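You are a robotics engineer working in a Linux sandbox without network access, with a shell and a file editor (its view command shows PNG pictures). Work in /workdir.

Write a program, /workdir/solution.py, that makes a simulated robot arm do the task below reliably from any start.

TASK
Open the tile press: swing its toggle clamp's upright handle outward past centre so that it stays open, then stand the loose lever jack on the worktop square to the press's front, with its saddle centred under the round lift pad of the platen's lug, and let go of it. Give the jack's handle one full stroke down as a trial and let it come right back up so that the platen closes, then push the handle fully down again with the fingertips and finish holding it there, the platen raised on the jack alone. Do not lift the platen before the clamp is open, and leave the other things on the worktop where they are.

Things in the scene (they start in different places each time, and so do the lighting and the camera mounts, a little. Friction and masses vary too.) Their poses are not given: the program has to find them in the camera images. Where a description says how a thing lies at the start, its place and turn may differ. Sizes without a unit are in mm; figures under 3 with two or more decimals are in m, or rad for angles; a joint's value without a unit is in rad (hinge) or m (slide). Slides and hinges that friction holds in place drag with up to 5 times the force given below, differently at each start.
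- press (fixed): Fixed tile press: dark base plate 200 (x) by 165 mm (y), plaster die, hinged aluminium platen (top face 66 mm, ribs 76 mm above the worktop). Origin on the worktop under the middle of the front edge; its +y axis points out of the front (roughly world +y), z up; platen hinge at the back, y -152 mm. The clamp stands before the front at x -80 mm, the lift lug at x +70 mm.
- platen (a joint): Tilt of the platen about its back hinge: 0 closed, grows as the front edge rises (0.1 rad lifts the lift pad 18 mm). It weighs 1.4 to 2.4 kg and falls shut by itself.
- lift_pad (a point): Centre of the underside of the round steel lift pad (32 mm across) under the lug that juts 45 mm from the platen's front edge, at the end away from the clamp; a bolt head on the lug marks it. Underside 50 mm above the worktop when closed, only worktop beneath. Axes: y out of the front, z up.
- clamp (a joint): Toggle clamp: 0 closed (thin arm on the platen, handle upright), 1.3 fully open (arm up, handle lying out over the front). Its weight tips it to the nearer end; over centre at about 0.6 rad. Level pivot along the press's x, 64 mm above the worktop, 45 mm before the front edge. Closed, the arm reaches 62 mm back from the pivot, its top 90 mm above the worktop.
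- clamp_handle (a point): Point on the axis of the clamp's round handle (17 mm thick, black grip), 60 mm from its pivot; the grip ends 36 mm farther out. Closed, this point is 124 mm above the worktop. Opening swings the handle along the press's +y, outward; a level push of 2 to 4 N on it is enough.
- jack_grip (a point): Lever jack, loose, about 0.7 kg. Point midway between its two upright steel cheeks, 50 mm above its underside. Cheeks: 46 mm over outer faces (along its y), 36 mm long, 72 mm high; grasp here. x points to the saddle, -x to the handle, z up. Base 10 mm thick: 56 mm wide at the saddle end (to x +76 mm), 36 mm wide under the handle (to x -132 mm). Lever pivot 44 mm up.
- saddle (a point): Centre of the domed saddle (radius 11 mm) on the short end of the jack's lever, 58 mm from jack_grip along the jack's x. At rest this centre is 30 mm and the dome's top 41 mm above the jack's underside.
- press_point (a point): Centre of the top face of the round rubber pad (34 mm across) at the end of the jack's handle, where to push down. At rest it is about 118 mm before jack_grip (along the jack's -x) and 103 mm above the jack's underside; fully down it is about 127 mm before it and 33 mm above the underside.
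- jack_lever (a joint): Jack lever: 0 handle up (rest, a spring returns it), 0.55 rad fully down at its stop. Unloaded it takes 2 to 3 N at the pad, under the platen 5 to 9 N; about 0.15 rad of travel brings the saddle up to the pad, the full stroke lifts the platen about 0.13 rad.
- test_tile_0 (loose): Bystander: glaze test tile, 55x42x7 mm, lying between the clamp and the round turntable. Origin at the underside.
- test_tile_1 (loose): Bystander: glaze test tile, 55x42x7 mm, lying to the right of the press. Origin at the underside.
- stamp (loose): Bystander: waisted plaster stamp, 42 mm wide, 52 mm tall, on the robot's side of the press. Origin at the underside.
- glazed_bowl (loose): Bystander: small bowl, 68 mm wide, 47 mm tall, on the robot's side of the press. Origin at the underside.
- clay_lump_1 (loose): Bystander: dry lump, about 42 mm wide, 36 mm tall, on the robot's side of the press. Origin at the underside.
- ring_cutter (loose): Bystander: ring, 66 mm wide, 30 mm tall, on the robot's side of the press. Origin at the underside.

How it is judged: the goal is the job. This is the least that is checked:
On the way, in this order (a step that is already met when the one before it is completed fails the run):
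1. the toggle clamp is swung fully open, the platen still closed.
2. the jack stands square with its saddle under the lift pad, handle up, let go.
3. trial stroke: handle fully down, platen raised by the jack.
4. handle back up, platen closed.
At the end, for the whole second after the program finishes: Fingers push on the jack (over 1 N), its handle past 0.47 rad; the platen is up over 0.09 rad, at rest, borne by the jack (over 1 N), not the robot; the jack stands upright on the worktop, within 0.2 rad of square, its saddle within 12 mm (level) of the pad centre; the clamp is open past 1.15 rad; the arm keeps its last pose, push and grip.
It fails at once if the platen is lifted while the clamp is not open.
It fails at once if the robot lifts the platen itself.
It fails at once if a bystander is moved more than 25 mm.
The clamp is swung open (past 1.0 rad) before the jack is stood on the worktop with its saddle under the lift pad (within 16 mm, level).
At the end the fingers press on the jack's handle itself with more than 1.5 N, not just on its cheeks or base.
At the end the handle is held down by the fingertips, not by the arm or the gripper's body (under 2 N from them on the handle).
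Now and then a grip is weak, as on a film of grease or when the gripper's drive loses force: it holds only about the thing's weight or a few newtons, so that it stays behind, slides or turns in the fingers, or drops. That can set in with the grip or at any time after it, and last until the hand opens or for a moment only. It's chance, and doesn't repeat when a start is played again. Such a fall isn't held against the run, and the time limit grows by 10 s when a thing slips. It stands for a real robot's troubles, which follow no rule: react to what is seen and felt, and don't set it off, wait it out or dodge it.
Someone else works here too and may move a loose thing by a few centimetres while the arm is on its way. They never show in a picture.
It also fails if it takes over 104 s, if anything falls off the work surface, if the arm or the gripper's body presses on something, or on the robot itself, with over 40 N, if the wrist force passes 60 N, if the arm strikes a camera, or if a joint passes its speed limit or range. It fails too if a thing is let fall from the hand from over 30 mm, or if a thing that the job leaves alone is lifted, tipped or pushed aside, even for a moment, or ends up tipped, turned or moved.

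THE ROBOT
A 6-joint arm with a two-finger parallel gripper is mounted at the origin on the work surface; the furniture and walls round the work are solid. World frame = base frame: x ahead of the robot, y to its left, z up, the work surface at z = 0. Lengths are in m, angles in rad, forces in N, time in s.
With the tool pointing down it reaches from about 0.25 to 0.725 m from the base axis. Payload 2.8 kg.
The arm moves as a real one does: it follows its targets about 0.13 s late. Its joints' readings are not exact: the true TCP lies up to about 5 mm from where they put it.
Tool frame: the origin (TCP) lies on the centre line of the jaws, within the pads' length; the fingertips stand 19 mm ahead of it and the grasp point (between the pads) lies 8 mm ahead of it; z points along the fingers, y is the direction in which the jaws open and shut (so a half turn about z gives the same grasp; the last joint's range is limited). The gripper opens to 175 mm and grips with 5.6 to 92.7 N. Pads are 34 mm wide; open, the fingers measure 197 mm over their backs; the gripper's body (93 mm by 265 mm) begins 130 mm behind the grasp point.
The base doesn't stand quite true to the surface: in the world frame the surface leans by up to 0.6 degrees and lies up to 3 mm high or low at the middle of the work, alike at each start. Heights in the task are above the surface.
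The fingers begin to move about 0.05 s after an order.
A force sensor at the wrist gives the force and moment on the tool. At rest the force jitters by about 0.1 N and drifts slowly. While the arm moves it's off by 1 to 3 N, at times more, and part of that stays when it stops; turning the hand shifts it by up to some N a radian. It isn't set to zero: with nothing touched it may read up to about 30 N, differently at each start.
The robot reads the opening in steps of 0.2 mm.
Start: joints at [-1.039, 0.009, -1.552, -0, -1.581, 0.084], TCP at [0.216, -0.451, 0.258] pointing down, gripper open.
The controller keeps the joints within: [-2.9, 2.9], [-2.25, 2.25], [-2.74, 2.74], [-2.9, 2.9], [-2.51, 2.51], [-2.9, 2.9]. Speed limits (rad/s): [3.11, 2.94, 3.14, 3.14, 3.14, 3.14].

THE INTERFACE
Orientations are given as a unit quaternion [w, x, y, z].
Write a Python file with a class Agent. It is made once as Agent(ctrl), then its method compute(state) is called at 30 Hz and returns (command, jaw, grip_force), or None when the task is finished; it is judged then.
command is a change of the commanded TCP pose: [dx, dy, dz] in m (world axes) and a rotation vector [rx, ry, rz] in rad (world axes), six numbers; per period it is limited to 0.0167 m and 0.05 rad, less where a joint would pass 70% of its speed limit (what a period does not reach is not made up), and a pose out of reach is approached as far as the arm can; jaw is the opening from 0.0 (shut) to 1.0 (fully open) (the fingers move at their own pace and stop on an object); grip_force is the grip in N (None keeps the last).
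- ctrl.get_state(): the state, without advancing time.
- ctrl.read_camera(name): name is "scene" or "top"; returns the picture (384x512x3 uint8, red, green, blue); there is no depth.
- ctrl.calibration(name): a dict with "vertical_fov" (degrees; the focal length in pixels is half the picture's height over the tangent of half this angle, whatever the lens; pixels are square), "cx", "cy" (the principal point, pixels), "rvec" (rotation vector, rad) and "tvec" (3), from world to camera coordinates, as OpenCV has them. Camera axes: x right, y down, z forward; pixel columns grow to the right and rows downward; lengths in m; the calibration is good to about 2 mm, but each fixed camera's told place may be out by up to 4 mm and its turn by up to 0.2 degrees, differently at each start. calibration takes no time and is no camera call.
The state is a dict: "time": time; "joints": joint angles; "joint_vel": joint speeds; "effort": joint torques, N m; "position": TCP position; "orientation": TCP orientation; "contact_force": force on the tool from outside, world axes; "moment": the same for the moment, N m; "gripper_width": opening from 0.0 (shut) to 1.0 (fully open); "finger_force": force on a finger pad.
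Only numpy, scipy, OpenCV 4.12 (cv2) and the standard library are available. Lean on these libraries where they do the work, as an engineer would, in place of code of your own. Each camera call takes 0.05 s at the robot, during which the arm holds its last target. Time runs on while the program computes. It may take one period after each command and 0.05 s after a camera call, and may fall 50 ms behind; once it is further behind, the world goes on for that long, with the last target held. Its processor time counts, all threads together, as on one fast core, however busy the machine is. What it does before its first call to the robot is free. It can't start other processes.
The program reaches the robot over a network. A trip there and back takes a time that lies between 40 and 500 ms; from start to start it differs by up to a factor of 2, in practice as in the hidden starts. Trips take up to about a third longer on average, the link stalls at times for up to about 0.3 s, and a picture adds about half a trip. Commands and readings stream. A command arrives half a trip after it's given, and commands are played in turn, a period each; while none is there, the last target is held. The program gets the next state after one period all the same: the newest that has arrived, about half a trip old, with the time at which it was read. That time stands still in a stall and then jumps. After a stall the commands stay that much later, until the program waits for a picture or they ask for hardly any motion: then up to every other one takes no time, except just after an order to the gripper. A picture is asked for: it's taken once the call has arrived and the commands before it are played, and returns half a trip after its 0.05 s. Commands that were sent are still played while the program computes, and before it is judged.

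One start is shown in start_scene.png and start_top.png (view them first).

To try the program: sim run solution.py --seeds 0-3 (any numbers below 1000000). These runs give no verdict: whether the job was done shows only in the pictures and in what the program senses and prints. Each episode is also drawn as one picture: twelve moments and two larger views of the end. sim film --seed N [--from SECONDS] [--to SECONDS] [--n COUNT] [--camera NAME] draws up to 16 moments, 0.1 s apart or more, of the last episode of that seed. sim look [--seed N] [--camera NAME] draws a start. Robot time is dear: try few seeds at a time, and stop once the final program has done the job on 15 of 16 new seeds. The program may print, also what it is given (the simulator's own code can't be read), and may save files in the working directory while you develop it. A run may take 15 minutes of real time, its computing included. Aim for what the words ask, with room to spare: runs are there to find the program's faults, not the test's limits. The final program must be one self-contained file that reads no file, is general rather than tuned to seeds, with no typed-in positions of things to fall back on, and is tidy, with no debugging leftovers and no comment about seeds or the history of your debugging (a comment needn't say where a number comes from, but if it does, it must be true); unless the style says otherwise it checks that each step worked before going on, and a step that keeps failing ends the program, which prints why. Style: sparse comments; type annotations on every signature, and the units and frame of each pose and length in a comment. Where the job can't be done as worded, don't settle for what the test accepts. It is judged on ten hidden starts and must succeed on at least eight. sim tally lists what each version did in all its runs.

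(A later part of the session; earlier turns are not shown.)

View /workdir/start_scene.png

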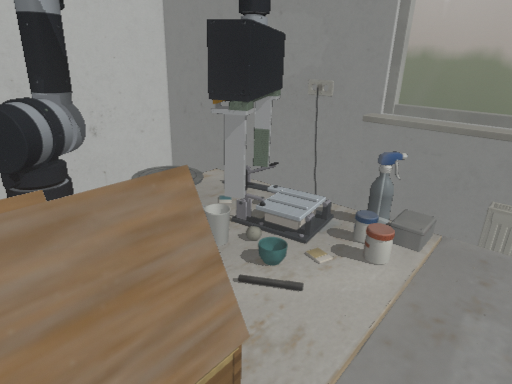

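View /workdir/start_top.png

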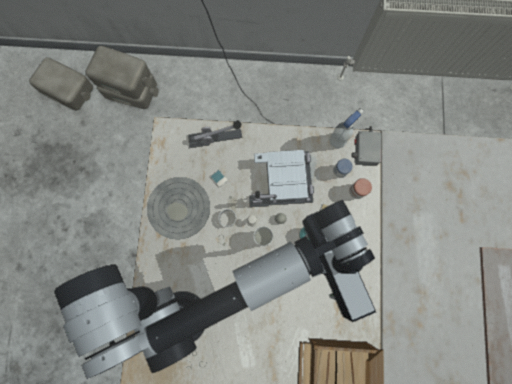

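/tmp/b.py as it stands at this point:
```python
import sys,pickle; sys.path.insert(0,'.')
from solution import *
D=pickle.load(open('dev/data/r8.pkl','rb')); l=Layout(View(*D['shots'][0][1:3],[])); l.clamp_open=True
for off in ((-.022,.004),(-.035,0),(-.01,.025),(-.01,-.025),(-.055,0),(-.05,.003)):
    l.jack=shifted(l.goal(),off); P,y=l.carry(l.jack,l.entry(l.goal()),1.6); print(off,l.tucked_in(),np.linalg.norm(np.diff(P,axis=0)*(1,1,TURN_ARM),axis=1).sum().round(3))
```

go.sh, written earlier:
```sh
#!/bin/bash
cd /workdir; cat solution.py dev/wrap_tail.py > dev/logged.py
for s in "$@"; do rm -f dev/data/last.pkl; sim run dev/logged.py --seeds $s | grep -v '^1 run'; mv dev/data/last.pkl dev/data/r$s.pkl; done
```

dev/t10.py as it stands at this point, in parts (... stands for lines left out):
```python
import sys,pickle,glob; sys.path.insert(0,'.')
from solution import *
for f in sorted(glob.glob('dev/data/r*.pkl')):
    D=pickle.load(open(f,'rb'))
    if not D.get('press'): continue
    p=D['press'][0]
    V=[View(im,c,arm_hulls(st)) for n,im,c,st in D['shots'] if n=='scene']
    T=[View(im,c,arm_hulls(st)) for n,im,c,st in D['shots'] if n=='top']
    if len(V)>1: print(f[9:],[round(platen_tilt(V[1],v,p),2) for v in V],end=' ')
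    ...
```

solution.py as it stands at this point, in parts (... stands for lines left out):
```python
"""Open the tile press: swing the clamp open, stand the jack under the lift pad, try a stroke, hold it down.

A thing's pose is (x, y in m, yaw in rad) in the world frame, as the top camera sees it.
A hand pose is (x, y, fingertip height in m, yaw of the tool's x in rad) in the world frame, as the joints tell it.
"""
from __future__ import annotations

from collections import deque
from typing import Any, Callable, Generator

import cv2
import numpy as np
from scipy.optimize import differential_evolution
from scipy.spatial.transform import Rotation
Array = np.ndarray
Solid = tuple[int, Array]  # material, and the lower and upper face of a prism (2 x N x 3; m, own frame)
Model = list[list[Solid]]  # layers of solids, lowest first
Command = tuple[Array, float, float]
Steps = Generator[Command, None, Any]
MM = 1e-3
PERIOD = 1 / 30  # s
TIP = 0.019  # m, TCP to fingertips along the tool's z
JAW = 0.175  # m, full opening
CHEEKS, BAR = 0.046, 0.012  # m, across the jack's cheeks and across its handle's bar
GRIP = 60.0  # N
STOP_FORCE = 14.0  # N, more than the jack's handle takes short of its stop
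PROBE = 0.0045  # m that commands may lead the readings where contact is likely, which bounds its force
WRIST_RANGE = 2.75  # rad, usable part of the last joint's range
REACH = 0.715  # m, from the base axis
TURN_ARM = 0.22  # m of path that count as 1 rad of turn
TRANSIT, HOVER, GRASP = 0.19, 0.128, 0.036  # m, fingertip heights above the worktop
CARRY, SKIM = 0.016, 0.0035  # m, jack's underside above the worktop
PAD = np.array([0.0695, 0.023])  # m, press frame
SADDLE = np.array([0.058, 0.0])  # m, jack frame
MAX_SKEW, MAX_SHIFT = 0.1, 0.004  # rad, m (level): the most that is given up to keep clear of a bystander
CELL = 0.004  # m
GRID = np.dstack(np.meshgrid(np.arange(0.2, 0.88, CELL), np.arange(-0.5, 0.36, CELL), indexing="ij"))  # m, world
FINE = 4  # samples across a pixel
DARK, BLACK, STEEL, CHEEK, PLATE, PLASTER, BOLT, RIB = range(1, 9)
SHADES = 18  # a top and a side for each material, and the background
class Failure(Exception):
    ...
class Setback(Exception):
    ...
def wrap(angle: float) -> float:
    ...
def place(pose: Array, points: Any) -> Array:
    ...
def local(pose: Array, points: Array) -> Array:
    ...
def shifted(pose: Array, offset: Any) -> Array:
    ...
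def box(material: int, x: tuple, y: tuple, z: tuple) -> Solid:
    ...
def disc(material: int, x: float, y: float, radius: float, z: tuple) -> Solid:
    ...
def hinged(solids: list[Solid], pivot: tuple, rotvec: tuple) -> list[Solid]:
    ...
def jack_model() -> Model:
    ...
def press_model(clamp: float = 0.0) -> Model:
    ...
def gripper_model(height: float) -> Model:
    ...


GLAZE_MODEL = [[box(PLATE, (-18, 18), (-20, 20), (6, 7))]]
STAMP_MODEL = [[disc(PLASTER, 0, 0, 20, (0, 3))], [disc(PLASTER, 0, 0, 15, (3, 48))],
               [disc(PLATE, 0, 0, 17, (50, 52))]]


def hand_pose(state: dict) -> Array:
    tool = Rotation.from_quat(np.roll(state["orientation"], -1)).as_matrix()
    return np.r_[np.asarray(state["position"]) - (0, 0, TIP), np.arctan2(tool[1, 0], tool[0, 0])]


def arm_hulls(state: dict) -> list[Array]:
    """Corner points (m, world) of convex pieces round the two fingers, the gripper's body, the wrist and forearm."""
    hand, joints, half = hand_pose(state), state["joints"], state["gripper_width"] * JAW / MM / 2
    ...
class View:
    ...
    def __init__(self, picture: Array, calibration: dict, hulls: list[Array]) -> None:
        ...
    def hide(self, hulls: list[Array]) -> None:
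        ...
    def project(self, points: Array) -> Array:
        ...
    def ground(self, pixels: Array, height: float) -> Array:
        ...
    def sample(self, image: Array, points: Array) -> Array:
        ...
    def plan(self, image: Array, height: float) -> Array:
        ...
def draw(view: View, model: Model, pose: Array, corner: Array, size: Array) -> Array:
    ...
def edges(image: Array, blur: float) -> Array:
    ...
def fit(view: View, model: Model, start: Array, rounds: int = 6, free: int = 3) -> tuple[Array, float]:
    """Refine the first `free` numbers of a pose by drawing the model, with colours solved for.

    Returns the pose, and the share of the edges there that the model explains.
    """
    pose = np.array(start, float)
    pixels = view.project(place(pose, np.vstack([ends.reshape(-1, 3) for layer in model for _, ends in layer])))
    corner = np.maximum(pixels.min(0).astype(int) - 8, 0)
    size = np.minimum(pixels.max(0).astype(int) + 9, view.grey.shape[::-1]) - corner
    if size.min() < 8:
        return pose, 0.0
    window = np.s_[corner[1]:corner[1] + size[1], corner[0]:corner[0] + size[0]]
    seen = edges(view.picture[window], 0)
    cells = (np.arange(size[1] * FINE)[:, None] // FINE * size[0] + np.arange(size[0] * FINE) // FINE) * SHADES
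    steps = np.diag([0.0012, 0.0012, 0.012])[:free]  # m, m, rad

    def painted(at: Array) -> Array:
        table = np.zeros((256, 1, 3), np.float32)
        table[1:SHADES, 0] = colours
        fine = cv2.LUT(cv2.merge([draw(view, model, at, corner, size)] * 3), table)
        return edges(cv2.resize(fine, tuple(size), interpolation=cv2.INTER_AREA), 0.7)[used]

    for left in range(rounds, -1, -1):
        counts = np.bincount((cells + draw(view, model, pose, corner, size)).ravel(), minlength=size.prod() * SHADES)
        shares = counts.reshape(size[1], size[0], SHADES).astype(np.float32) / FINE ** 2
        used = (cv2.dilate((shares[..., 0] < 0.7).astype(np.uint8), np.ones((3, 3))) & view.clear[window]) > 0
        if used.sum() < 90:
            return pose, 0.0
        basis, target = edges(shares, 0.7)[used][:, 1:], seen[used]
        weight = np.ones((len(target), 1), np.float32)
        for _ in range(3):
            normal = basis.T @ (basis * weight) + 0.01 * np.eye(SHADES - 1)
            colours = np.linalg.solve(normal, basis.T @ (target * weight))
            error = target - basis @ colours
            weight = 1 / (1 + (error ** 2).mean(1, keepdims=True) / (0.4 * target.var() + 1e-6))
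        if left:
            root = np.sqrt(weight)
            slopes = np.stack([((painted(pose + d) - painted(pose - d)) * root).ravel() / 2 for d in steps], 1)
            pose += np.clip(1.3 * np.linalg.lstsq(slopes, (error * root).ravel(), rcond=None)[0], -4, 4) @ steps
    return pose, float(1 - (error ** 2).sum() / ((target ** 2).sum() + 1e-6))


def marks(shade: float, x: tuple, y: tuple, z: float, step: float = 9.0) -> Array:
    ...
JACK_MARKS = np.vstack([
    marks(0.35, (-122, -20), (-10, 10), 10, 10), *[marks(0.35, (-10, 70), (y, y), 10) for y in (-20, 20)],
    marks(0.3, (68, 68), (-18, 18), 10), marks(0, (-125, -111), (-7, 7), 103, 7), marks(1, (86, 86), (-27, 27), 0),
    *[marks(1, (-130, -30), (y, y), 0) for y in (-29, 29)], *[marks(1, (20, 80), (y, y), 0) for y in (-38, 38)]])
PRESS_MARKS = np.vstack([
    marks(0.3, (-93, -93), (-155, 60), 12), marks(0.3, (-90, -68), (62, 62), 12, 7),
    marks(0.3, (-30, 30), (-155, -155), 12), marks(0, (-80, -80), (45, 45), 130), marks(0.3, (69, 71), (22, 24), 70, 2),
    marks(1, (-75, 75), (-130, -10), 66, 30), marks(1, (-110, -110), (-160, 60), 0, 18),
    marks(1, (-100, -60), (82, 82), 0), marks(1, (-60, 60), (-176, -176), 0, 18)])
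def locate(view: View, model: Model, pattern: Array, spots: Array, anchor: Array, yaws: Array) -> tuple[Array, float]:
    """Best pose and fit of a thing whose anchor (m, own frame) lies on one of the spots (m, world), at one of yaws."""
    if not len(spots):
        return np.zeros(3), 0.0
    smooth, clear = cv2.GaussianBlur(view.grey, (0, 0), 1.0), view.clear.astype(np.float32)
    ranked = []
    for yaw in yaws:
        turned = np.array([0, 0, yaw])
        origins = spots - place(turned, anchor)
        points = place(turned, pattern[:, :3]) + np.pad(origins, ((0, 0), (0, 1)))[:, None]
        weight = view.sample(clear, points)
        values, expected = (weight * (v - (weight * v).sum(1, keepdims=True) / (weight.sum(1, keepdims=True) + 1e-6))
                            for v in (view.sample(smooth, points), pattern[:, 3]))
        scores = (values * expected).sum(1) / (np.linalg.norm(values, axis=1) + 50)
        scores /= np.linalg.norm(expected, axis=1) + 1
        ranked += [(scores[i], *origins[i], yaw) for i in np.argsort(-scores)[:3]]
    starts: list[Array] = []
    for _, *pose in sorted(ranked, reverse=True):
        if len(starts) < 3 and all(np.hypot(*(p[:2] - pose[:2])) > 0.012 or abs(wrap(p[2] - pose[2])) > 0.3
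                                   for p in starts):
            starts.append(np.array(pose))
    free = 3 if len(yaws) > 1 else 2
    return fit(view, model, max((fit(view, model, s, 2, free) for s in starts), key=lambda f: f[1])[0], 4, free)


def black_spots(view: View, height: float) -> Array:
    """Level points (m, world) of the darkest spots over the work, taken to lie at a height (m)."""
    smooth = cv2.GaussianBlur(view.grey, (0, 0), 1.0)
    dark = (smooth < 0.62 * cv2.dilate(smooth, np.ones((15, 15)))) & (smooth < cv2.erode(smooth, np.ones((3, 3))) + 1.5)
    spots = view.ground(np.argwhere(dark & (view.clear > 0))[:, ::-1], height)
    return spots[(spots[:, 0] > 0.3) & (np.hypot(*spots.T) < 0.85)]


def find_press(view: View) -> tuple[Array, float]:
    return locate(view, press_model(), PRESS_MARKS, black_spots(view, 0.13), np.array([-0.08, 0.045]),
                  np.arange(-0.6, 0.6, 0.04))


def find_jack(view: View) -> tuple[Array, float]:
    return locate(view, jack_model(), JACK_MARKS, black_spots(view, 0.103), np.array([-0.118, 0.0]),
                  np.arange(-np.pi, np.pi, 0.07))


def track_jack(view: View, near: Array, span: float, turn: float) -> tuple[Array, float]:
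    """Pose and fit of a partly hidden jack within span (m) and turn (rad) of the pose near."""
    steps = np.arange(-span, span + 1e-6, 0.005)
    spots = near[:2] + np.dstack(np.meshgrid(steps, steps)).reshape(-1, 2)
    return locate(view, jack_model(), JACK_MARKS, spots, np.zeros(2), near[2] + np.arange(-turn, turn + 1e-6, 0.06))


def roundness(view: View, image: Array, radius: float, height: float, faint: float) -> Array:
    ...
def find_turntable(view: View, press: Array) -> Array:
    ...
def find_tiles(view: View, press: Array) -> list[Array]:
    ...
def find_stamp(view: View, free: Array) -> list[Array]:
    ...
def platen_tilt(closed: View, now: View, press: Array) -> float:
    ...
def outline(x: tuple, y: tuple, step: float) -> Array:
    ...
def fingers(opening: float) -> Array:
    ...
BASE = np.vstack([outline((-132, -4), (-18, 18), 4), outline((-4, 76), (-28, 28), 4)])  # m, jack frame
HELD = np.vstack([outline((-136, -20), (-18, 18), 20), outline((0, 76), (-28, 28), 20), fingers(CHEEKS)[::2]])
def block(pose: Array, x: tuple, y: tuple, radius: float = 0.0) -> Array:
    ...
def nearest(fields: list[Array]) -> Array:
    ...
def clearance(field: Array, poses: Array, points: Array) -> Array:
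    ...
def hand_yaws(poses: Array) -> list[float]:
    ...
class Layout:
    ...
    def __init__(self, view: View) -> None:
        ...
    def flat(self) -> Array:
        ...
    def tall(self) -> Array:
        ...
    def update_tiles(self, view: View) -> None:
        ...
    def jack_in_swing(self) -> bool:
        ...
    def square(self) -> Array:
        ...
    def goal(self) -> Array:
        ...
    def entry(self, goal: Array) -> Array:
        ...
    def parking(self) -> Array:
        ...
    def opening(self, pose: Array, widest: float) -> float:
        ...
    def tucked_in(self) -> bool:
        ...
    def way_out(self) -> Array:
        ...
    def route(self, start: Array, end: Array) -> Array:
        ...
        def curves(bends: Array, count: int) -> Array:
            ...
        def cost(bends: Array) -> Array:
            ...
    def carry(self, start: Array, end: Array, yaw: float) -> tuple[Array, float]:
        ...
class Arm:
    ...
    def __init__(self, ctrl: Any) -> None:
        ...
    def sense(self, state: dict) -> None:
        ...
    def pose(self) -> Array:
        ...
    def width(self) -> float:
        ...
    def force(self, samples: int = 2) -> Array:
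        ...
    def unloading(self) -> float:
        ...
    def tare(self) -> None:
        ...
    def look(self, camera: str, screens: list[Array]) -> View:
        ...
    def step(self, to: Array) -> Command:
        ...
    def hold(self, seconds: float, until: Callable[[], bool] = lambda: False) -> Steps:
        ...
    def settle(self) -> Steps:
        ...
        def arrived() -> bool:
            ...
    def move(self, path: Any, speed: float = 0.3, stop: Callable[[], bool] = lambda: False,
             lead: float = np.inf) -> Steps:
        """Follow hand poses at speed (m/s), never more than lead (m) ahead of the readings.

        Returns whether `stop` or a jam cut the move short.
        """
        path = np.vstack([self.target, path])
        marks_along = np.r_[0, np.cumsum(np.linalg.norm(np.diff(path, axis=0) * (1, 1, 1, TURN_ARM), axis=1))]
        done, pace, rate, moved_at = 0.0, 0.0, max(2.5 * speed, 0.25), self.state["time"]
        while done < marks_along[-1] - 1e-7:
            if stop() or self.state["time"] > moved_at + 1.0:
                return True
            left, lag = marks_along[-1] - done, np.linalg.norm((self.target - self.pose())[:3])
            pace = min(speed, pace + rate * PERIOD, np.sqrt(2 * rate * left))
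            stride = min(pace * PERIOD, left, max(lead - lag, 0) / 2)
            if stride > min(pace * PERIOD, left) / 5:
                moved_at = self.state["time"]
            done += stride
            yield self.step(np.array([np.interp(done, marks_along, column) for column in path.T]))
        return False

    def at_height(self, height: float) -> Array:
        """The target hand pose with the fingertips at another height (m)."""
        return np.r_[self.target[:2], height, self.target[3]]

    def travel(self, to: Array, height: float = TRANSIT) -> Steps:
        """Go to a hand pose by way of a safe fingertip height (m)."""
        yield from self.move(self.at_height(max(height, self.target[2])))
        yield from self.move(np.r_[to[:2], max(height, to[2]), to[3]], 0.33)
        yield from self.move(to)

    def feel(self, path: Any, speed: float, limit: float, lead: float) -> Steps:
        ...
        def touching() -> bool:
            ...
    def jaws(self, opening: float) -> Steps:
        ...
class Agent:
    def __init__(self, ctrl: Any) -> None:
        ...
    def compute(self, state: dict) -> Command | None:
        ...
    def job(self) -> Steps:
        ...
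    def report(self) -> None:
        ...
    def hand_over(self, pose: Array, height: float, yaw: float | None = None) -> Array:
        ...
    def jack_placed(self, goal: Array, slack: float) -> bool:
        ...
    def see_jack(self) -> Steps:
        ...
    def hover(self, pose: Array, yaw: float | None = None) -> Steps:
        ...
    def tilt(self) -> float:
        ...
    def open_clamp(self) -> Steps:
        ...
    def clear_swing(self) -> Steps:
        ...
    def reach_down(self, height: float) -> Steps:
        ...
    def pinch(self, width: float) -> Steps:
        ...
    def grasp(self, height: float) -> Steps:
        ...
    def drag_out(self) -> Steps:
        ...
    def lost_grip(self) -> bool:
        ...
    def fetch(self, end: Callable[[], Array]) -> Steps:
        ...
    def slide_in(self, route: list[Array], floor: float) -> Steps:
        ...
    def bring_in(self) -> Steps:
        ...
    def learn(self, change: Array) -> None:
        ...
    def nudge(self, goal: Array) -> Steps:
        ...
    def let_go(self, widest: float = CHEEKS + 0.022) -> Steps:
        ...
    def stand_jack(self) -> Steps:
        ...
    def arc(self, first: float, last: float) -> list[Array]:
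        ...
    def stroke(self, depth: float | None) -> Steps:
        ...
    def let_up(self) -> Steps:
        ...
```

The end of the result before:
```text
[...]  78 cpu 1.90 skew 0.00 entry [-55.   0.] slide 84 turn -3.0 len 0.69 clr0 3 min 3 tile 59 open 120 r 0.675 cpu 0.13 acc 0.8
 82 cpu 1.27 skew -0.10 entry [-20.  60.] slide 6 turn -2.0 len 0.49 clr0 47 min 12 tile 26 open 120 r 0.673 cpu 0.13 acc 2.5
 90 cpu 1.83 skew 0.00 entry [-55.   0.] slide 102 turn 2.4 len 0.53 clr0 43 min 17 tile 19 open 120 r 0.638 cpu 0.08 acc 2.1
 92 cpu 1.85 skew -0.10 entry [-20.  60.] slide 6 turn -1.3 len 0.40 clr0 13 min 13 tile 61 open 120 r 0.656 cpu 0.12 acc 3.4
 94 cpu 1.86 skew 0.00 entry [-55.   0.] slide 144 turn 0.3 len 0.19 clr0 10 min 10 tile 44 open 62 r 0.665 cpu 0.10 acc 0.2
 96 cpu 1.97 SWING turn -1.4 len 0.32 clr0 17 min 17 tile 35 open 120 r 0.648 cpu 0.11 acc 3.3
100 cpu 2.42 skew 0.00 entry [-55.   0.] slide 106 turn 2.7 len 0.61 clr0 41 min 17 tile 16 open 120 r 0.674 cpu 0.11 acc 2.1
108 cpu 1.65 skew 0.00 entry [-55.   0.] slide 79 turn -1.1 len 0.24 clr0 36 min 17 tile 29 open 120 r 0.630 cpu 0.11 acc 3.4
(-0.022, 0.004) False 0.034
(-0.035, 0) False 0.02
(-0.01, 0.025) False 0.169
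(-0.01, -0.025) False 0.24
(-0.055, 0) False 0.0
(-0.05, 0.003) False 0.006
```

```bash
cd /workdir; python3 - <<'E'
s=open('solution.py').read()
def rep(a,b):
    global s
    assert s.count(a)==1,(s.count(a),a); s=s.replace(a,b)
a=s.index("        path = np.vstack([self.target, path])"); b=s.index("    def at_height(")
s=s[:a]+'''        path = np.vstack([self.target, path])
        legs = np.diff(path, axis=0) * (1, 1, 1, TURN_ARM)
        lengths = np.linalg.norm(legs, axis=1) + 1e-9
        along = np.r_[0, np.cumsum(lengths)]
        bends = np.linalg.norm(np.diff(legs / lengths[:, None], axis=0), axis=1) + 1e-9
        limits = np.r_[speed ** 2, 0.8 * np.minimum(lengths[1:], 0.005) / bends, 0]  # squared speeds at the corners
        done, pace, rate, moved_at = 0.0, 0.0, max(2.5 * speed, 0.25), self.state["time"]
        while done < along[-1] - 1e-6:
            if stop() or self.state["time"] > moved_at + 1.2:
                return True
            pace = min(speed, pace + rate * PERIOD, np.sqrt((limits + 2 * rate * (along - done))[along > done].min()))
            wanted = min(pace * PERIOD, along[-1] - done)
            stride = min(wanted, max(lead - np.linalg.norm((self.target - self.pose())[:3]), 0) / 2)
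            if stride > wanted / 5:
                moved_at = self.state["time"]
            done += stride
            yield self.step(np.array([np.interp(done, along, column) for column in path.T]))
        return False

'''+s[b:]
open('solution.py','w').write(s)
E
sed -n '/^# -* planning/,$p' solution.py; awk 'length>120{print FILENAME": "FNR}' solution.py
```

```text
# ---------------------------------------------------------------- planning

def outline(x: tuple, y: tuple, step: float) -> Array:
    """Points (m) round a rectangle whose extents and spacing are given in mm."""
    xs, ys = (np.linspace(a, b, int(np.ceil(abs(b - a) / step)) + 1) for a, b in (x, y))
    return np.array([(a, b) for a in xs for b in y] + [(a, b) for a in x for b in ys[1:-1]]) * MM


def fingers(opening: float) -> Array:
    """Outline (m, jack frame) of the two fingers at an opening (m)."""
    return np.vstack([outline((-17, 17), (s * opening / MM / 2, s * (opening / MM / 2 + 11)), 12) for s in (-1, 1)])


BASE = np.vstack([outline((-132, -4), (-18, 18), 4), outline((-4, 76), (-28, 28), 4)])  # m, jack frame
HELD = np.vstack([outline((-136, -20), (-18, 18), 20), outline((0, 76), (-28, 28), 20), fingers(CHEEKS)[::2]])


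def block(pose: Array, x: tuple, y: tuple, radius: float = 0.0) -> Array:
    """On GRID: signed distance (m) to a rectangle grown by radius (mm, frame of pose)."""
    extents = np.array([x, y]) * MM
    beyond = np.abs(local(pose, GRID) - extents.mean(1)) - np.ptp(extents, axis=1) / 2
    distance = np.linalg.norm(np.maximum(beyond, 0), axis=2) + np.minimum(beyond.max(2), 0) - radius * MM
    return distance.astype(np.float32)


def nearest(fields: list[Array]) -> Array:
    return np.min([np.ones(GRID.shape[:2], np.float32), *fields], axis=0)


def clearance(field: Array, poses: Array, points: Array) -> Array:
    """Least distance (m) in a field of an outline (m, own frame), for each of poses."""
    x, y, yaw = poses.reshape(-1, 3).T[..., None].astype(np.float32)
    u, v = (points.T / CELL).astype(np.float32)
    rows = (x - np.float32(GRID[0, 0, 0])) / CELL + np.cos(yaw) * u - np.sin(yaw) * v
    columns = (y - np.float32(GRID[0, 0, 1])) / CELL + np.sin(yaw) * u + np.cos(yaw) * v
    distances = cv2.remap(field, columns, rows, cv2.INTER_LINEAR, borderMode=cv2.BORDER_REPLICATE)
    return distances.min(1).reshape(poses.shape[:-1])


def hand_yaws(poses: Array) -> list[float]:
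    """The yaws (rad) in line with the first of poses from which the last joint can follow them all."""
    base = np.arctan2(poses[:, 1], poses[:, 0]) + 0.042 / np.hypot(poses[:, 0], poses[:, 1])  # rad, first joint
    return [yaw for yaw in wrap(poses[0, 2]) + np.arange(-2, 3) * np.pi
            if np.abs(base - yaw - (poses[:, 2] - poses[0, 2])).max() < WRIST_RANGE]


class Layout:
    """What stands on the worktop, as poses and as distance fields (m) on GRID."""

    def __init__(self, view: View) -> None:
        self.press, press_share = find_press(view)
        self.jack, jack_share = find_jack(view)
        if min(press_share, jack_share) < 0.45:
            raise Failure(f"the {'press' if press_share < jack_share else 'jack'} is not to be seen")
        turntable = find_turntable(view, self.press)
        self.screens = [place(pose, solid[1].reshape(-1, 3)) for pose, solid in (  # m, world: what may hide the jack
            (self.press, box(0, (52, 88), (-10, 40), (55, 66))), (turntable, disc(0, 0, 0, 110, (80, 89))))]
        self.clamp_open = False
        self.turntable = block(turntable, (0, 0), (0, 0), 111)
        self.body = nearest([block(self.press, (-100, 100), (-166, 0)), block(self.press, (-100, -56), (0, 74))])
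        self.lug = block(self.press, (50, 90), (0, 43))
        self.swing = block(self.press, (-92, -68), (0, 142))
        self.clutter = block(self.press, (-500, -115), (-500, 500))
        self.tiles = find_tiles(view, self.press)
        self.jack_share = jack_share
        taken = nearest([self.body, self.lug, self.turntable, block(self.jack, (-132, 76), (-20, 20)), self.flat()])
        front = block(self.press, (-150, 170), (25, 260)) < 0
        stamps = find_stamp(view, front & (taken > 0.02))
        self.stamp = nearest([block(pose, (0, 0), (0, 0), 21) for pose in stamps])

    def flat(self) -> Array:
        return nearest([block(pose, (-27.5, 27.5), (-21, 21)) for pose in self.tiles])

    def tall(self) -> Array:
        return nearest([self.body, self.lug, self.turntable, self.stamp] + [self.swing] * self.clamp_open)

    def update_tiles(self, view: View) -> None:
        """Take a tile's new pose if it is in plain view and has been moved."""
        seen = find_tiles(view, self.press)
        around = outline((-35, 35), (-28, 28), 10)
        if len(seen) == 1 and view.sample(view.clear, np.pad(place(seen[0], around), ((0, 0), (0, 1)))[None]).all():
            if not any(np.hypot(*(place(old, (-0.0095, 0)) - place(seen[0], (-0.0095, 0)))) < 0.01
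                       for old in self.tiles):
                self.tiles = seen

    def jack_in_swing(self) -> bool:
        return bool(clearance(self.swing, self.jack, BASE) < 0.014)

    def square(self) -> Array:
        """The jack's pose square to the press with its saddle under the pad."""
        return shifted(np.r_[place(self.press, PAD), self.press[2] - np.pi / 2], -SADDLE)

    def goal(self) -> Array:
        """The pose nearest to square that keeps the jack and the fingers off the bystanders."""
        square, low = self.square(), nearest([self.flat(), self.stamp, self.turntable])
        shifts = np.linspace(-MAX_SHIFT, MAX_SHIFT, 5)
        options = np.array([(x, y, skew) for x in shifts[:4] for y in shifts if np.hypot(x, y) <= MAX_SHIFT + 1e-6
                            for skew in np.linspace(-MAX_SKEW, MAX_SKEW, 21)])
        poses = np.array([shifted(np.r_[place(square, SADDLE + (x, y)), square[2] + skew], -SADDLE)
                          for x, y, skew in options])
        room = np.minimum(clearance(low, poses, BASE), clearance(self.stamp, poses, fingers(CHEEKS + 0.01)))
        if room.max() < 0.002:
            raise Failure("a bystander lies where the jack has to stand; it may not be moved, nor the jack set on it")
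        given_up = np.hypot(options[:, 0], options[:, 1]) / MAX_SHIFT + np.abs(options[:, 2]) / MAX_SKEW
        return poses[np.argmin(given_up + np.maximum(0.006 - room, 0) / MM)]

    def entry(self, goal: Array) -> Array:
        """The pose clear of the lug from which the jack is best slid to the goal."""
        offsets = np.array([(-55, 0), (-52, 30), (-52, -30), (-20, 60), (-20, -60)]) * MM  # m, jack frame
        poses = np.array([shifted(goal, offset) for offset in offsets])
        slides = np.linspace(poses, goal, 12)[:-2]
        room = np.minimum(clearance(self.flat(), slides, BASE),
                          clearance(nearest([self.stamp, self.turntable]), slides, HELD))
        merit = np.minimum(room, 0.015).mean(0) + np.minimum(room.min(0), 0.01) - 0.01 * np.abs(offsets[:, 1])
        return poses[np.argmax(merit - (np.hypot(*poses[:, :2].T) > REACH))]

    def parking(self) -> Array:
        """A free pose for the jack, facing the press and out of the clamp's swing."""
        square = self.square()
        poses = np.array([shifted(square, (x, y)) for x in np.arange(-0.07, -0.17, -0.02)
                          for y in (0, 0.025, -0.025, 0.05, 0.075, 0.1)])
        room = np.minimum(clearance(nearest([self.flat(), self.tall(), self.swing]), poses, BASE), 0.025)
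        return poses[np.argmax(room - (np.hypot(*poses[:, :2].T) > REACH - 0.01))]

    def opening(self, pose: Array, widest: float) -> float:
        """Widest opening (m) at which the fingers have room beside the jack at pose."""
        tall, openings = self.tall(), np.arange(widest, CHEEKS + 0.007, -0.002)
        room = [min(clearance(tall, pose, fingers(opening)), (opening - CHEEKS) / 2, 0.014) for opening in openings]
        return float(openings[np.argmax(room)])

    def tucked_in(self) -> bool:
        """Whether the jack stands too near something for a finger to come down beside its cheeks."""
        return bool(clearance(self.tall(), self.jack, fingers(CHEEKS)) < 0.014)

    def way_out(self) -> Array:
        """The level shift (m, world) of the jack that gives the fingers most room and sweeps nothing."""
        angles = np.arange(16) * np.pi / 8
        shifts = np.vstack([length * np.c_[np.cos(angles), np.sin(angles), 0 * angles] for length in (0.025, 0.05)])
        drags = np.linspace(self.jack + 0 * shifts, self.jack + shifts, 6)
        room = np.minimum(clearance(self.tall(), drags[-1], fingers(CHEEKS)), 0.03)
        for field in (self.flat(), self.tall()):
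            passing = clearance(field, drags, BASE)
            room -= passing.min(0) < np.minimum(passing[0], 0.008) - 0.001
        return shifts[np.argmax(room - 0.2 * np.maximum(shifts[:, 1], 0) - 0.05 * np.hypot(*shifts[:, :2].T)), :2]

    def route(self, start: Array, end: Array) -> Array:
        """Poses of a low carry from pose start to pose end, clear of tall things and if possible of the tile."""
        tall, soft = self.tall(), nearest([self.flat(), self.clutter])

        def curves(bends: Array, count: int) -> Array:
            """Cubic curves of poses, one for each column of two bends (m, m, rad; world)."""
            t = np.linspace(0, 1, count)[:, None]
            first, second = bends.T.reshape(-1, 2, 1, 3).transpose(1, 0, 2, 3)
            return start + t * (end - start) + 3 * t * (1 - t) * ((1 - t) * first + t * second)

        def cost(bends: Array) -> Array:
            poses = curves(bends, 36)
            lengths = np.linalg.norm(np.diff(poses, axis=1) * (1, 1, TURN_ARM), axis=2)
            radius = np.hypot(poses[..., 0], poses[..., 1])
            outside = np.maximum(radius - REACH, 0) + 0.03 * np.maximum(radius - REACH + 0.04, 0)
            outside += np.maximum(poses[..., 1] - max(start[1], end[1] + 0.25), 0)
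            toll = 1 + outside / MM + (np.maximum(0.03 - clearance(tall, poses, HELD), 0) / 0.01) ** 3
            toll += np.clip((0.015 - clearance(soft, poses, HELD)) / 0.008, 0, 3)
            return (lengths * (toll[:, 1:] + toll[:, :-1]) / 2).sum(1)

        bend = max(abs(end[2] - start[2]) / 3, 0.3)
        bounds = [(-0.22, 0.22), (-0.25, 0.3), (-bend, bend)] * 2
        best = differential_evolution(cost, bounds, x0=np.zeros(6), maxiter=35, popsize=12, polish=False, seed=0,
                                      vectorized=True, updating="deferred")
        return curves(best.x, 80)[0]

    def carry(self, start: Array, end: Array, yaw: float) -> tuple[Array, float]:
        """The jack's route from start to end, and the hand's yaw (rad) to grasp with, near its present yaw."""
        short, tall = wrap(end[2] - start[2]), self.tall()
        needed = min(clearance(tall, start, HELD), clearance(tall, end, HELD), 0.01) - 0.003
        for turn in (short, short - np.copysign(2 * np.pi, short)):
            poses = self.route(start, np.r_[end[:2], start[2] + turn])
            grasps = hand_yaws(poses)
            if grasps and clearance(tall, poses, HELD).min() > needed:
                return poses, min(grasps, key=lambda g: abs(g - yaw))
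        raise Failure("there is no clear way to carry the jack")


# ---------------------------------------------------------------- motion

class Arm:
    """Streams the hand along paths; each move is a generator of commands."""

    def __init__(self, ctrl: Any) -> None:
        self.ctrl = ctrl
        self.state: dict = {}
        self.forces: deque[Array] = deque(maxlen=16)
        self.zero = np.zeros(3)  # N, world
        self.target = np.zeros(4)  # hand pose
        self.opening = JAW  # m
        self.grip = GRIP

    def sense(self, state: dict) -> None:
        if not self.state:
            self.target = hand_pose(state)
        self.state = state
        self.forces.append(np.array(state["contact_force"]))

    def pose(self) -> Array:
        """The measured hand pose, its yaw unwrapped like the target's."""
        pose = hand_pose(self.state)
        pose[3] = self.target[3] + wrap(pose[3] - self.target[3])
        return pose

    def width(self) -> float:
        """The jaws' opening (m)."""
        return self.state["gripper_width"] * JAW

    def force(self, samples: int = 2) -> Array:
        """Force on the hand (N, world) since the last tare."""
        return np.mean(list(self.forces)[-samples:], axis=0) - self.zero

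    def unloading(self) -> float:
        """How much (N) the upward force on the hand has grown in the last half second."""
        lifts = [force[2] for force in self.forces]
        return float(np.mean(lifts[-4:]) - np.mean(lifts[:6]))

    def tare(self) -> None:
        self.zero = self.zero + self.force(4)

    def look(self, camera: str, screens: list[Array]) -> View:
        """A picture without the parts behind the arm or the screens (corner points; m, world)."""
        return View(self.ctrl.read_camera(camera), self.ctrl.calibration(camera), arm_hulls(self.state) + screens)

    def step(self, to: Array) -> Command:
        change, self.target = to - self.target, np.array(to)
        return np.r_[change[:3], 0, 0, change[3]], self.opening / JAW, self.grip

    def hold(self, seconds: float, until: Callable[[], bool] = lambda: False) -> Steps:
        """Keep still for so long by the robot's clock; returns whether `until` came true first."""
        end = self.state["time"] + seconds
        while self.state["time"] < end:
            yield self.step(self.target)
            if until():
                return True
        return False

    def settle(self) -> Steps:
        """Wait for the hand to arrive; if it cannot, go on from where it is."""
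        def arrived() -> bool:
            error = np.linalg.norm((self.pose() - self.target) * (1, 1, 1, TURN_ARM))
            return bool(error < 0.0008 or error < 0.0025 and np.abs(self.state["joint_vel"]).max() < 0.004)

        if not (yield from self.hold(2.0, arrived)):
            self.target = self.pose()
        yield from self.hold(0.15)

    def move(self, path: Any, speed: float = 0.3, stop: Callable[[], bool] = lambda: False,
             lead: float = np.inf) -> Steps:
        """Follow hand poses at speed (m/s), never more than lead (m) ahead of the readings.

        Returns whether `stop` or a jam cut the move short.
        """
        path = np.vstack([self.target, path])
        legs = np.diff(path, axis=0) * (1, 1, 1, TURN_ARM)
        lengths = np.linalg.norm(legs, axis=1) + 1e-9
        along = np.r_[0, np.cumsum(lengths)]
        bends = np.linalg.norm(np.diff(legs / lengths[:, None], axis=0), axis=1) + 1e-9
        limits = np.r_[speed ** 2, 0.8 * np.minimum(lengths[1:], 0.005) / bends, 0]  # squared speeds at the corners
        done, pace, rate, moved_at = 0.0, 0.0, max(2.5 * speed, 0.25), self.state["time"]
        while done < along[-1] - 1e-6:
            if stop() or self.state["time"] > moved_at + 1.2:
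                return True
            pace = min(speed, pace + rate * PERIOD, np.sqrt((limits + 2 * rate * (along - done))[along > done].min()))
            wanted = min(pace * PERIOD, along[-1] - done)
            stride = min(wanted, max(lead - np.linalg.norm((self.target - self.pose())[:3]), 0) / 2)
< truncated lines 272-352 >
...rn np.r_[pose[:2] + self.bias, height, yaw]

    def jack_placed(self, goal: Array, slack: float) -> bool:
        """Whether the saddle is within slack (m) of where the pose goal has it, at about the goal's yaw."""
        jack = self.layout.jack
        return bool(np.hypot(*(place(jack, SADDLE) - place(goal, SADDLE))) < slack
                    and abs(wrap(jack[2] - goal[2])) < 10 * slack)

    # ---- looking

    def see_jack(self) -> Steps:
        """Stand aside and find the jack, from the home pose if need be; returns the view."""
        arm, layout = self.arm, self.layout
        in_place = self.jack_placed(layout.square(), 0.02)
        if in_place:
            yield from arm.travel(self.hand_over(shifted(layout.jack, (-0.17, 0)), HOVER), HOVER)
        else:
            aside = layout.jack + (0, 0.14, 0)
            aside[:2] *= min(1, (REACH - 0.02) / np.hypot(*aside[:2]))
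            yield from arm.travel(self.hand_over(aside, TRANSIT))
        yield from arm.settle()
        view = arm.look("top", layout.screens)
        pose, share = track_jack(view, layout.jack, 0.055, 0.42)
        if share < 0.65 * layout.jack_share:
            pose, share = find_jack(view)
        if share < 0.65 * layout.jack_share:
            yield from arm.travel(self.home)
            yield from arm.settle()
            view = arm.look("top", layout.screens)
            pose, share = find_jack(view)
            if share < 0.45:
                raise Failure("the jack is not to be seen standing on the worktop")
        layout.jack = pose
        if not in_place:
            layout.update_tiles(view)
        return view

    def hover(self, pose: Array, yaw: float | None = None) -> Steps:
        """Bring the hand over a pose on the jack and look again; returns whether the jack is still there."""
        arm, layout = self.arm, self.layout
        yield from arm.travel(self.hand_over(pose, HOVER, yaw))
        yield from arm.settle()
        view = arm.look("top", layout.screens)
        seen, share = track_jack(view, layout.jack, 0.055, 0.42)
        shift = np.r_[seen[:2] - layout.jack[:2], 0.1 * wrap(seen[2] - layout.jack[2])]
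        moved = np.linalg.norm(shift) > 0.008 and share > fit(view, jack_model(), layout.jack, 1)[1] + 0.1
        if not self.bias_felt:
            hand = arm.pose()
            view.hide(arm_hulls(arm.state)[3:])
            body, share = fit(view, gripper_model(hand[2]), hand[[0, 1, 3]], 8, 2)
            if share > 0.45:
                self.learn(hand[:2] - body[:2] - self.bias)
                yield from arm.move(self.hand_over(pose, HOVER, arm.target[3]), 0.1)
        return not moved

    def tilt(self) -> float:
        """The platen's tilt (rad) as the scene camera sees it."""
        return platen_tilt(self.closed, self.arm.look("scene", []), self.layout.press)

    # ---- the clamp

    def open_clamp(self) -> Steps:
        arm, layout = self.arm, self.layout
        # The fingertips' leading edge follows the handle's back 80 mm from the pivot: y, z in m, press frame.
        angles = np.linspace(0, 1.15, 24)
        edge = np.c_[0.045 + 0.08 * np.sin(angles) - 0.0085 * np.cos(angles),
                     0.064 + 0.08 * np.cos(angles) + 0.0085 * np.sin(angles)]
        edge = np.vstack([edge[0] - (0.022, 0), edge])
        for _ in range(3):
            yield from self.clear_swing()
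            path = [self.hand_over(shifted(layout.press, (-0.08, y - 0.011)), z, layout.press[2]) for y, z in edge]
            arm.opening = 0.0
            yield from arm.travel(np.r_[path[0][:2], TRANSIT, path[0][3]])
            yield from arm.jaws(0.0)
            yield from arm.settle()
            arm.tare()
            if not (yield from arm.feel(path[0], 0.08, 12, 0.03)):
                yield from arm.feel(path[1:], 0.06, 12, 0.02)
            yield from arm.hold(0.2)
            view = yield from self.see_jack()
            if fit(view, press_model(1.2)[-1:], layout.press, 0)[1] > 0.38:
                layout.clamp_open = True
                self.closed = arm.look("scene", [])
                return
        raise Failure("the clamp does not stay open")

    def clear_swing(self) -> Steps:
        """Take the jack aside if the clamp's handle would hit it."""
        for _ in range(3):
            if not self.layout.jack_in_swing():
                return
            try:
                yield from self.fetch(self.layout.parking)
            except Setback as reason:
                print(f"Trying again: {reason}.")
            yield from self.let_go()
            yield from self.see_jack()
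        if self.layout.jack_in_swing():
            raise Failure("the jack cannot be taken out of the clamp's way")

    # ---- moving the jack

    def reach_down(self, height: float) -> Steps:
        """Lower the open fingers to a fingertip height (m), stepping sideways if one lands on something."""
        arm, layout = self.arm, self.layout
        yield from arm.jaws(arm.opening)
        arm.tare()
        by_turntable = clearance(layout.turntable, arm.target[[0, 1, 3]], fingers(arm.opening)) < 0.025
        yield from arm.move(arm.at_height(0.1 if by_turntable or height > GRASP else 0.084), 0.1)
        above = arm.target[[0, 1, 3]]
        for side in (0.004, -0.004, 0.008, -0.008, 0.0):
            if not (yield from arm.feel(arm.at_height(max(height, 0.058)), 0.02, 7, PROBE)):
                yield from arm.move(arm.at_height(height), 0.06)
                yield from arm.settle()
                return
            yield from arm.move(arm.at_height(arm.target[2] + 0.005), 0.05)
            yield from arm.move(np.r_[place(above, (0, side)), arm.target[2:]], 0.05)
            yield from arm.settle()
        raise Setback("the fingers find no way down beside the jack")

    def pinch(self, width: float) -> Steps:
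        """Close gently on something of a width (m)."""
        arm = self.arm
        while arm.opening > width - 0.006:
            arm.opening -= 0.008 if arm.opening > width + 0.03 else 0.003
            yield arm.step(arm.target)
        arm.opening = 0.0
        yield from arm.hold(1.2, lambda: arm.state["finger_force"] > 0.8 * GRIP)
        if abs(arm.width() - width) > 0.004:
            raise Setback("the jaws did not close on the jack as expected")

    def grasp(self, height: float) -> Steps:
        """From above the jack, grip its cheeks and lift it by height (m)."""
        arm = self.arm
        yield from self.reach_down(GRASP)
        arm.tare()
        yield from self.pinch(CHEEKS)
        yield from arm.move(arm.at_height(GRASP + height), 0.05)
        yield from arm.settle()
        if arm.force(4)[2] > -3.5 or self.lost_grip():
            raise Setback("the jack did not come up")
        arm.tare()

    def drag_out(self) -> Steps:
        """Take the jack by its handle's bar and draw it over the worktop to where its cheeks can be grasped."""
        arm, layout = self.arm, self.layout
        arm.opening = BAR + 0.026
        if (yield from self.hover(shifted(layout.jack, (-0.075, 0)))):
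            yield from self.reach_down(0.062)
            yield from self.pinch(BAR)
            arm.tare()
            start = arm.target[:2]
            yield from arm.feel(arm.target + np.r_[layout.way_out(), 0, 0], 0.035, 16, 0.012)
            layout.jack = layout.jack + np.r_[arm.target[:2] - start, 0]
            yield from arm.settle()
            yield from self.let_go(BAR + 0.026)
        yield from self.see_jack()

    def lost_grip(self) -> bool:
        arm = self.arm
        return bool(abs(arm.width() - CHEEKS) > 0.004 or arm.state["finger_force"] < 0.3 * GRIP)

    def fetch(self, end: Callable[[], Array]) -> Steps:
        """Grasp the jack, carry it low to the pose end() and lower it onto the worktop, still held.

        Returns the pose at which it was grasped.
        """
        arm, layout = self.arm, self.layout
        for last in (False, True):
            if layout.tucked_in():
                yield from self.drag_out()
            poses, yaw = layout.carry(layout.jack, end(), arm.target[3])
            arm.opening = layout.opening(layout.jack, 0.12)
            if (yield from self.hover(layout.jack, yaw)) or last:
                break
            yield from self.see_jack()
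        # The jack only skims the worktop until its saddle is out from under the lug.
        lifts = np.maximum.accumulate(np.interp(clearance(layout.lug, poses, SADDLE[None]), (0.016, 0.028), (SKIM, CARRY)))
        yield from self.grasp(lifts[0])
        path = np.insert(poses - poses[0], 2, lifts - lifts[0], axis=1) + arm.target
        yield from arm.hold(0.3)
        stopped = yield from arm.move(path, 0.16, lambda: self.lost_grip() or arm.unloading() > 4.5
                                      or np.linalg.norm(arm.force()) > 22)
        layout.jack = poses[np.argmin(np.linalg.norm(path - arm.target, axis=1))]
        yield from arm.settle()
        arm.tare()
        touched = ((yield from arm.feel(arm.at_height(GRASP + 0.003), 0.02, 4, PROBE))
                   or (yield from arm.feel(arm.at_height(GRASP - 0.008), 0.007, 4, PROBE)))
        if stopped or not touched or arm.target[2] > GRASP + 0.003:
            # In a light grip a jack that hangs askew rights itself on the worktop instead of dropping.
            arm.grip = 8.0
            yield from arm.feel(arm.at_height(GRASP + 0.001), 0.02, 20, 0.008)
            raise Setback("the jack slipped in the fingers or met something")
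        return poses[0]

    def slide_in(self, route: list[Array], floor: float) -> Steps:
        """Skim the held jack through the poses of route and lower it to the fingertip height floor (m)."""
        arm, layout = self.arm, self.layout
        start, hand = layout.jack, arm.target.copy()
        *vias, end = [hand + np.r_[pose[:2] - start[:2], 0, wrap(pose[2] - start[2])] for pose in route]
        stopped = False
        if vias:
            short = end + (vias[-1] - end) * 0.2
            stopped = yield from arm.feel(vias + [short], 0.04, 7, 0.012)
        stopped = stopped or (yield from arm.feel(end, 0.02, 7, PROBE))
        yield from arm.hold(0.2)
        layout.jack = start + np.delete(arm.target - hand, 2)
        yield from arm.move(arm.at_height(floor), 0.02)
        yield from arm.settle()
        if stopped:
            raise Setback("the jack met something or slipped on its way under the pad")

    def bring_in(self) -> Steps:
        """Carry the jack before the lug, see how it sits in the hand and slide it under the pad."""
        arm, layout = self.arm, self.layout
        grasped = yield from self.fetch(lambda: layout.entry(layout.goal()))
        entry, floor = layout.jack, arm.target[2]
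        pose, share = track_jack(arm.look("top", layout.screens), entry, 0.04, 0.0)
        if share > 0.6 * layout.jack_share:
            layout.jack = pose
            # Across the jack the jaws have centred it; along it the hand is off by the bias at the grasp.
            then, now = (np.array([np.cos(p[2]), np.sin(p[2])]) for p in (grasped, entry))
            surprise = arm.target[:2] - pose[:2] - self.bias
            self.learn(np.linalg.lstsq(np.eye(2) - np.outer(now, then), surprise, rcond=0.4)[0])
            self.bias_felt = True
        yield from arm.move(arm.at_height(floor + SKIM), 0.03)
        yield from arm.settle()
        arm.tare()
        yield from self.slide_in([entry, layout.goal()], floor)

    def learn(self, change: Array) -> None:
        """Add a change (m, world) to the bias."""
        self.bias = np.clip(self.bias + change, -0.016, 0.016)

    def nudge(self, goal: Array) -> Steps:
        """Regrasp the jack where it stands under the lug and shift it to the pose goal."""
        arm, layout = self.arm, self.layout
        arm.opening = layout.opening(layout.jack, CHEEKS + 0.04)
        yield from arm.travel(self.hand_over(layout.jack, HOVER), HOVER)
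        yield from arm.settle()
        yield from self.grasp(SKIM)
        yield from self.slide_in([goal], GRASP)

    def let_go(self, widest: float = CHEEKS + 0.022) -> Steps:
        """Open to at most widest (m), rise clear of the jack and shut the fingers."""
        arm = self.arm
        if arm.target[2] < HOVER:
            if arm.opening == 0:
                yield from arm.jaws(min(widest, self.layout.opening(self.layout.jack, CHEEKS + 0.022)))
            yield from arm.move(arm.at_height(HOVER), 0.2)
        arm.opening, arm.grip = 0.0, GRIP

    def stand_jack(self) -> Steps:
        """Ends with the jack let go and seen at its goal."""
        arm, layout = self.arm, self.layout
        for attempt in range(6):
            goal = layout.goal()
            if self.jack_placed(goal, 0.004 if attempt < 2 else 0.006):
                return
            try:
                yield from self.nudge(goal) if self.jack_placed(goal, 0.015) else self.bring_in()
                released = arm.target[:2]
            except Setback as reason:
                print(f"Trying again: {reason}.")
                released = None
            yield from self.let_go()
            yield from self.see_jack()
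            if released is not None:
                across = np.array([-np.sin(layout.jack[2]), np.cos(layout.jack[2])])
                self.learn(across * (across @ (released - layout.jack[:2] - self.bias)))
        raise Failure("the jack cannot be stood under the lift pad")

    # ---- working the jack

    def arc(self, first: float, last: float) -> list[Array]:
        """Hand poses between two fingertip heights (m) that go with the rubber pad's rim, 148 mm from the pivot."""
        heights = np.linspace(first, last, 15)
        reaches = 0.018 - np.sqrt(0.148 ** 2 - (np.minimum(heights, 0.108) - 0.044) ** 2)  # m, jack frame
        return [self.hand_over(shifted(self.layout.jack, (x, 0)), z) for x, z in zip(reaches, heights)]

    def stroke(self, depth: float | None) -> Steps:
        """Push the handle to its stop, which is at the fingertip height depth (m) if that is known.

        Returns that height, or None if the stop was not felt or the platen did not rise.
        """
        arm = self.arm
        slow = 0.047 if depth is None else depth + 0.002
        yield from arm.travel(self.arc(HOVER, HOVER)[0], HOVER)
        yield from arm.jaws(0.0)
        yield from arm.settle()
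        arm.tare()
        if (yield from arm.feel(self.arc(HOVER, slow), 0.05, 20, 0.016)):
            return None
        yield from arm.move(self.arc(slow, 0.02), 0.007, lambda: arm.force()[2] > STOP_FORCE, PROBE)
        yield from arm.hold(0.5)
        return float(arm.pose()[2]) if arm.force(4)[2] > STOP_FORCE - 2 and self.tilt() > 0.095 else None

    def let_up(self) -> Steps:
        yield from self.arm.move(self.arc(self.arm.target[2], HOVER), 0.08)
        yield from self.see_jack()
        if self.tilt() > 0.025:
            raise Failure("the platen does not close when the handle is let up")
solution.py: 909
```

```bash
cd /workdir; python3 - <<'E'
s=open('solution.py').read()
def rep(a,b):
    global s
    assert s.count(a)==1,(s.count(a),a); s=s.replace(a,b)
rep('''as the joints tell it.
"""''','''as the joints tell it.
Where nothing else is noted, lengths are in m in the world frame, heights are above the worktop and forces are in N.
A fit's share is the part of the picture's edges that a drawn model explains, from 0 to 1.
"""''')
rep('''        yield from self.move(self.at_height(max(height, self.target[2])))
        yield from self.move(np.r_[to[:2], max(height, to[2]), to[3]], 0.33)
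        yield from self.move(to)
''','''        height = max(height, self.target[2], to[2])
        yield from self.move([self.at_height(height), np.r_[to[:2], height, to[3]], to])
''')
rep('''        lifts = np.maximum.accumulate(np.interp(clearance(layout.lug, poses, SADDLE[None]), (0.016, 0.028), (SKIM, CARRY)))
''','''        gaps = np.maximum.accumulate(clearance(layout.lug, poses, SADDLE[None]))
        lifts = np.interp(gaps, (0.016, 0.028), (SKIM, CARRY))
''')
rep('''        pose, share = track_jack(arm.look("top", layout.screens), entry, 0.04, 0.0)
''','''        view = arm.look("top", layout.screens)
        pose, share = track_jack(view, entry, 0.015, 0.0)
        if share < 0.75 * layout.jack_share:
            pose, share = track_jack(view, entry, 0.04, 0.0)
''')
rep('''            self.learn(np.linalg.lstsq(np.eye(2) - np.outer(now, then), surprise, rcond=0.4)[0])
''','''            if np.hypot(*surprise) < 0.014:
                self.learn(np.linalg.lstsq(np.eye(2) - np.outer(now, then), surprise, rcond=0.4)[0])
''')
rep('''        """Add a change (m, world) to the bias."""
        self.bias = np.clip(self.bias + change, -0.016, 0.016)
''','''        """Add a change (m, world) to the bias, unless the sum is more than calibration errors can make."""
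        if np.hypot(*(self.bias + change)) < 0.018:
            self.bias = self.bias + change
''')
rep('''        self.clamp_open = False
        self.turntable = block''','''        self.clamp_open = False
        # Extents in mm, each in its thing's frame.
        self.turntable = block''')
rep('''        self.clutter = block(self.press, (-500, -115), (-500, 500))
''','''        self.clutter = block(self.press, (-500, -115), (-500, 500))  # the robot's side, where most bystanders stand
''')
rep('''fingers(CHEEKS)[::2]])
''','''fingers(CHEEKS)[::2]])
''')
rep('''BASE = np.vstack([outline((-132, -4), (-18, 18), 4), outline((-4, 76), (-28, 28), 4)])  # m, jack frame
''','''# Outlines (m, jack frame) of the jack's base, and of the whole jack with the fingers on it.
BASE = np.vstack([outline((-132, -4), (-18, 18), 4), outline((-4, 76), (-28, 28), 4)])
''')
rep('''    def flat(self) -> Array:
''','''    def flat(self) -> Array:
        """Distance (m) to what the carried jack passes over."""
''')
rep('''    def tall(self) -> Array:
''','''    def tall(self) -> Array:
        """Distance (m) to what the carried jack has to go round."""
''')
rep('''def hand_pose(state: dict) -> Array:
''','''def hand_pose(state: dict) -> Array:
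    """The hand pose (m, rad; world) in a state."""
''')
rep('''def find_press(view: View) -> tuple[Array, float]:
''','''def find_press(view: View) -> tuple[Array, float]:
    """Pose and share of the press, sought from its clamp's black grip (m, press frame)."""
''')
rep('''def find_jack(view: View) -> tuple[Array, float]:
''','''def find_jack(view: View) -> tuple[Array, float]:
    """Pose and share of the jack, sought from its black pad (m, jack frame)."""
''')
rep('''    def step(self, to: Array) -> Command:
''','''    def step(self, to: Array) -> Command:
        """The command that takes the target to a hand pose."""
''')
rep("Best pose and fit of a thing whose anchor (m, own frame) lies on one of the spots (m, world), at one of yaws.","Best pose and share of a thing with its anchor (m, own frame) on one of spots (m, world) at one of yaws.")
rep("Pose and fit of a partly","Pose and share of a partly")
rep('''    """Refine the first `free` numbers of a pose by drawing the model, with colours solved for.

    Returns the pose, and the share of the edges there that the model explains.
    """''','''    """Refine the first `free` numbers of a pose by drawing the model with fitted colours; returns pose and share."""''')
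rep('''                yield from self.nudge(goal) if self.jack_placed(goal, 0.015) else self.bring_in()
''','''                yield from (self.nudge(goal) if self.jack_placed(goal, 0.015) else self.bring_in())
''')
open('solution.py','w').write(s)
E
awk 'length>120{print FILENAME": "FNR}' solution.py; wc -l solution.py
cat > /tmp/b.py <<'E'
import sys,pickle,glob; sys.path.insert(0,'.')
from solution import *
for f in sorted(glob.glob('dev/data/r*.pkl')):
    D=pickle.load(open(f,'rb')); l=Layout(View(*D['shots'][0][1:3],[]))
    for n,im,c,st in D['shots']:
        if n=='top' and st['position'][2]<.062:
            v=View(im,c,arm_hulls(st)+l.screens); H=hand_pose(st); e=np.r_[H[:2]-(.004,.003),-np.pi/2+wrap(2*(H[3]+np.pi/2))/2]; out=[]
            for d in (0,.025,-.025):
                q=shifted(e,(d,0)); p,sh=track_jack(v,q,.015,0.); s0=sh
                if sh<.75*l.jack_share: p,sh=track_jack(v,q,.04,0.)
                out.append('%s %.2f/%.2f'%((local(e,p[:2])*1e3).round(),s0,sh))
            print(f[9:],round(l.jack_share,2),*out,sep='  ')
E
python3 /tmp/b.py; dev/go.sh 200 201 202 203
```

```text
1045 solution.py
r0.pkl  0.76  [-2.  2.] 0.95/0.95  [-2.  2.] 0.33/0.95  [-2.  2.] 0.95/0.95
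r20.pkl  0.71  [ 8. -1.] 0.86/0.86  [ 8. -1.] 0.86/0.86  [-8. -2.] 0.80/0.80
r23.pkl  0.84  [2. 1.] 0.73/0.73  [6. 1.] 0.68/0.68  [-1.  1.] 0.80/0.80
r24.pkl  0.88  [-6. -6.] 0.92/0.92  [-6. -6.] 0.11/0.92  [-6. -6.] 0.92/0.92
r4.pkl  0.89  [ 6. -6.] 0.88/0.88  [ 6. -6.] 0.88/0.88  [ 6. -6.] 0.52/0.88
r44.pkl  0.7  [0. 3.] 0.91/0.91  [0. 3.] 0.91/0.91  [-1.  3.] 0.90/0.90
r46.pkl  0.88  [1. 0.] 0.81/0.81  [4. 0.] 0.72/0.72  [0. 0.] 0.83/0.83
r47.pkl  0.92  [-7.  3.] 0.88/0.88  [-7.  3.] 0.19/0.88  [-7.  3.] 0.88/0.88
r62.pkl  0.89  [-3. -5.] 0.85/0.85  [-3. -5.] 0.25/0.85  [-3. -6.] 0.85/0.85
r8.pkl  0.94  [-4. -1.] 0.83/0.83  [-4. -1.] 0.22/0.83  [-4. -1.] 0.84/0.84
r8.pkl  0.94  [-1. -1.] 0.76/0.76  [-1. -0.] 0.49/0.76  [-2. -0.] 0.76/0.76
r81.pkl  0.84  [ 3. -7.] 0.84/0.84  [ 3. -7.] 0.84/0.84  [ 3. -7.] 0.84/0.84
r92.pkl  0.81  [-2. -3.] 0.96/0.96  [-2. -3.] 0.57/0.96  [-2. -3.] 0.96/0.96
seed 200: ran (53.03 s, 1.3 s of it while the program computed)
  peaks (forces smoothed over 0.04 s; joint_speed as a share of its limit): {'wrist_N': 24.53, 'joint_speed': 0.23}
  printed:
    Done: the platen is held up on the jack, which is seen 0.00 rad off square with its saddle 1.6 mm off centre.
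    saddle err mm [-0.6  1.5] skew 0.003 bias [6.6 4.2] F [-5.5  0.  22.6]
seed 200 drawn, picture: /workdir/pics/film_27_200.png
seed 201: ran (59.42 s, 1.43 s of it while the program computed)
  peaks (forces smoothed over 0.04 s; joint_speed as a share of its limit): {'wrist_N': 26.3, 'joint_speed': 0.4}
  printed:
    Done: the platen is held up on the jack, which is seen 0.01 rad off square with its saddle 1.5 mm off centre.
    saddle err mm [0.8 1.2] skew 0.006 bias [4.2 1.9] F [-5.9 -1.  25.6]
seed 201 drawn, picture: /workdir/pics/film_28_201.png
seed 202: ran (54.57 s, 1.12 s of it while the program computed)
  peaks (forces smoothed over 0.04 s; joint_speed as a share of its limit): {'wrist_N': 25.47, 'joint_speed': 0.24}
  printed:
    Done: the platen is held up on the jack, which is seen 0.01 rad off square with its saddle 1.2 mm off centre.
    saddle err mm [-0.4 -1.2] skew -0.010 bias [1.4 4.9] F [-5.6 -0.2 24.7]
seed 202 drawn, picture: /workdir/pics/film_29_202.png
seed 203: ran (64.55 s, 2.12 s of it while the program computed)
  peaks (forces smoothed over 0.04 s; joint_speed as a share of its limit): {'wrist_N': 24.53, 'joint_speed': 0.42}; upsets: ['jack was moved 23 mm at 18.8 s']
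  printed:
    Done: the platen is held up on the jack, which is seen 0.00 rad off square with its saddle 1.0 mm off centre.
    saddle err mm [ 0.8 -0.5] skew 0.005 bias [ 6.1 -3. ] F [-5.6 -0.3 23.1]
seed 203 drawn, picture: /workdir/pics/film_30_203.png
```

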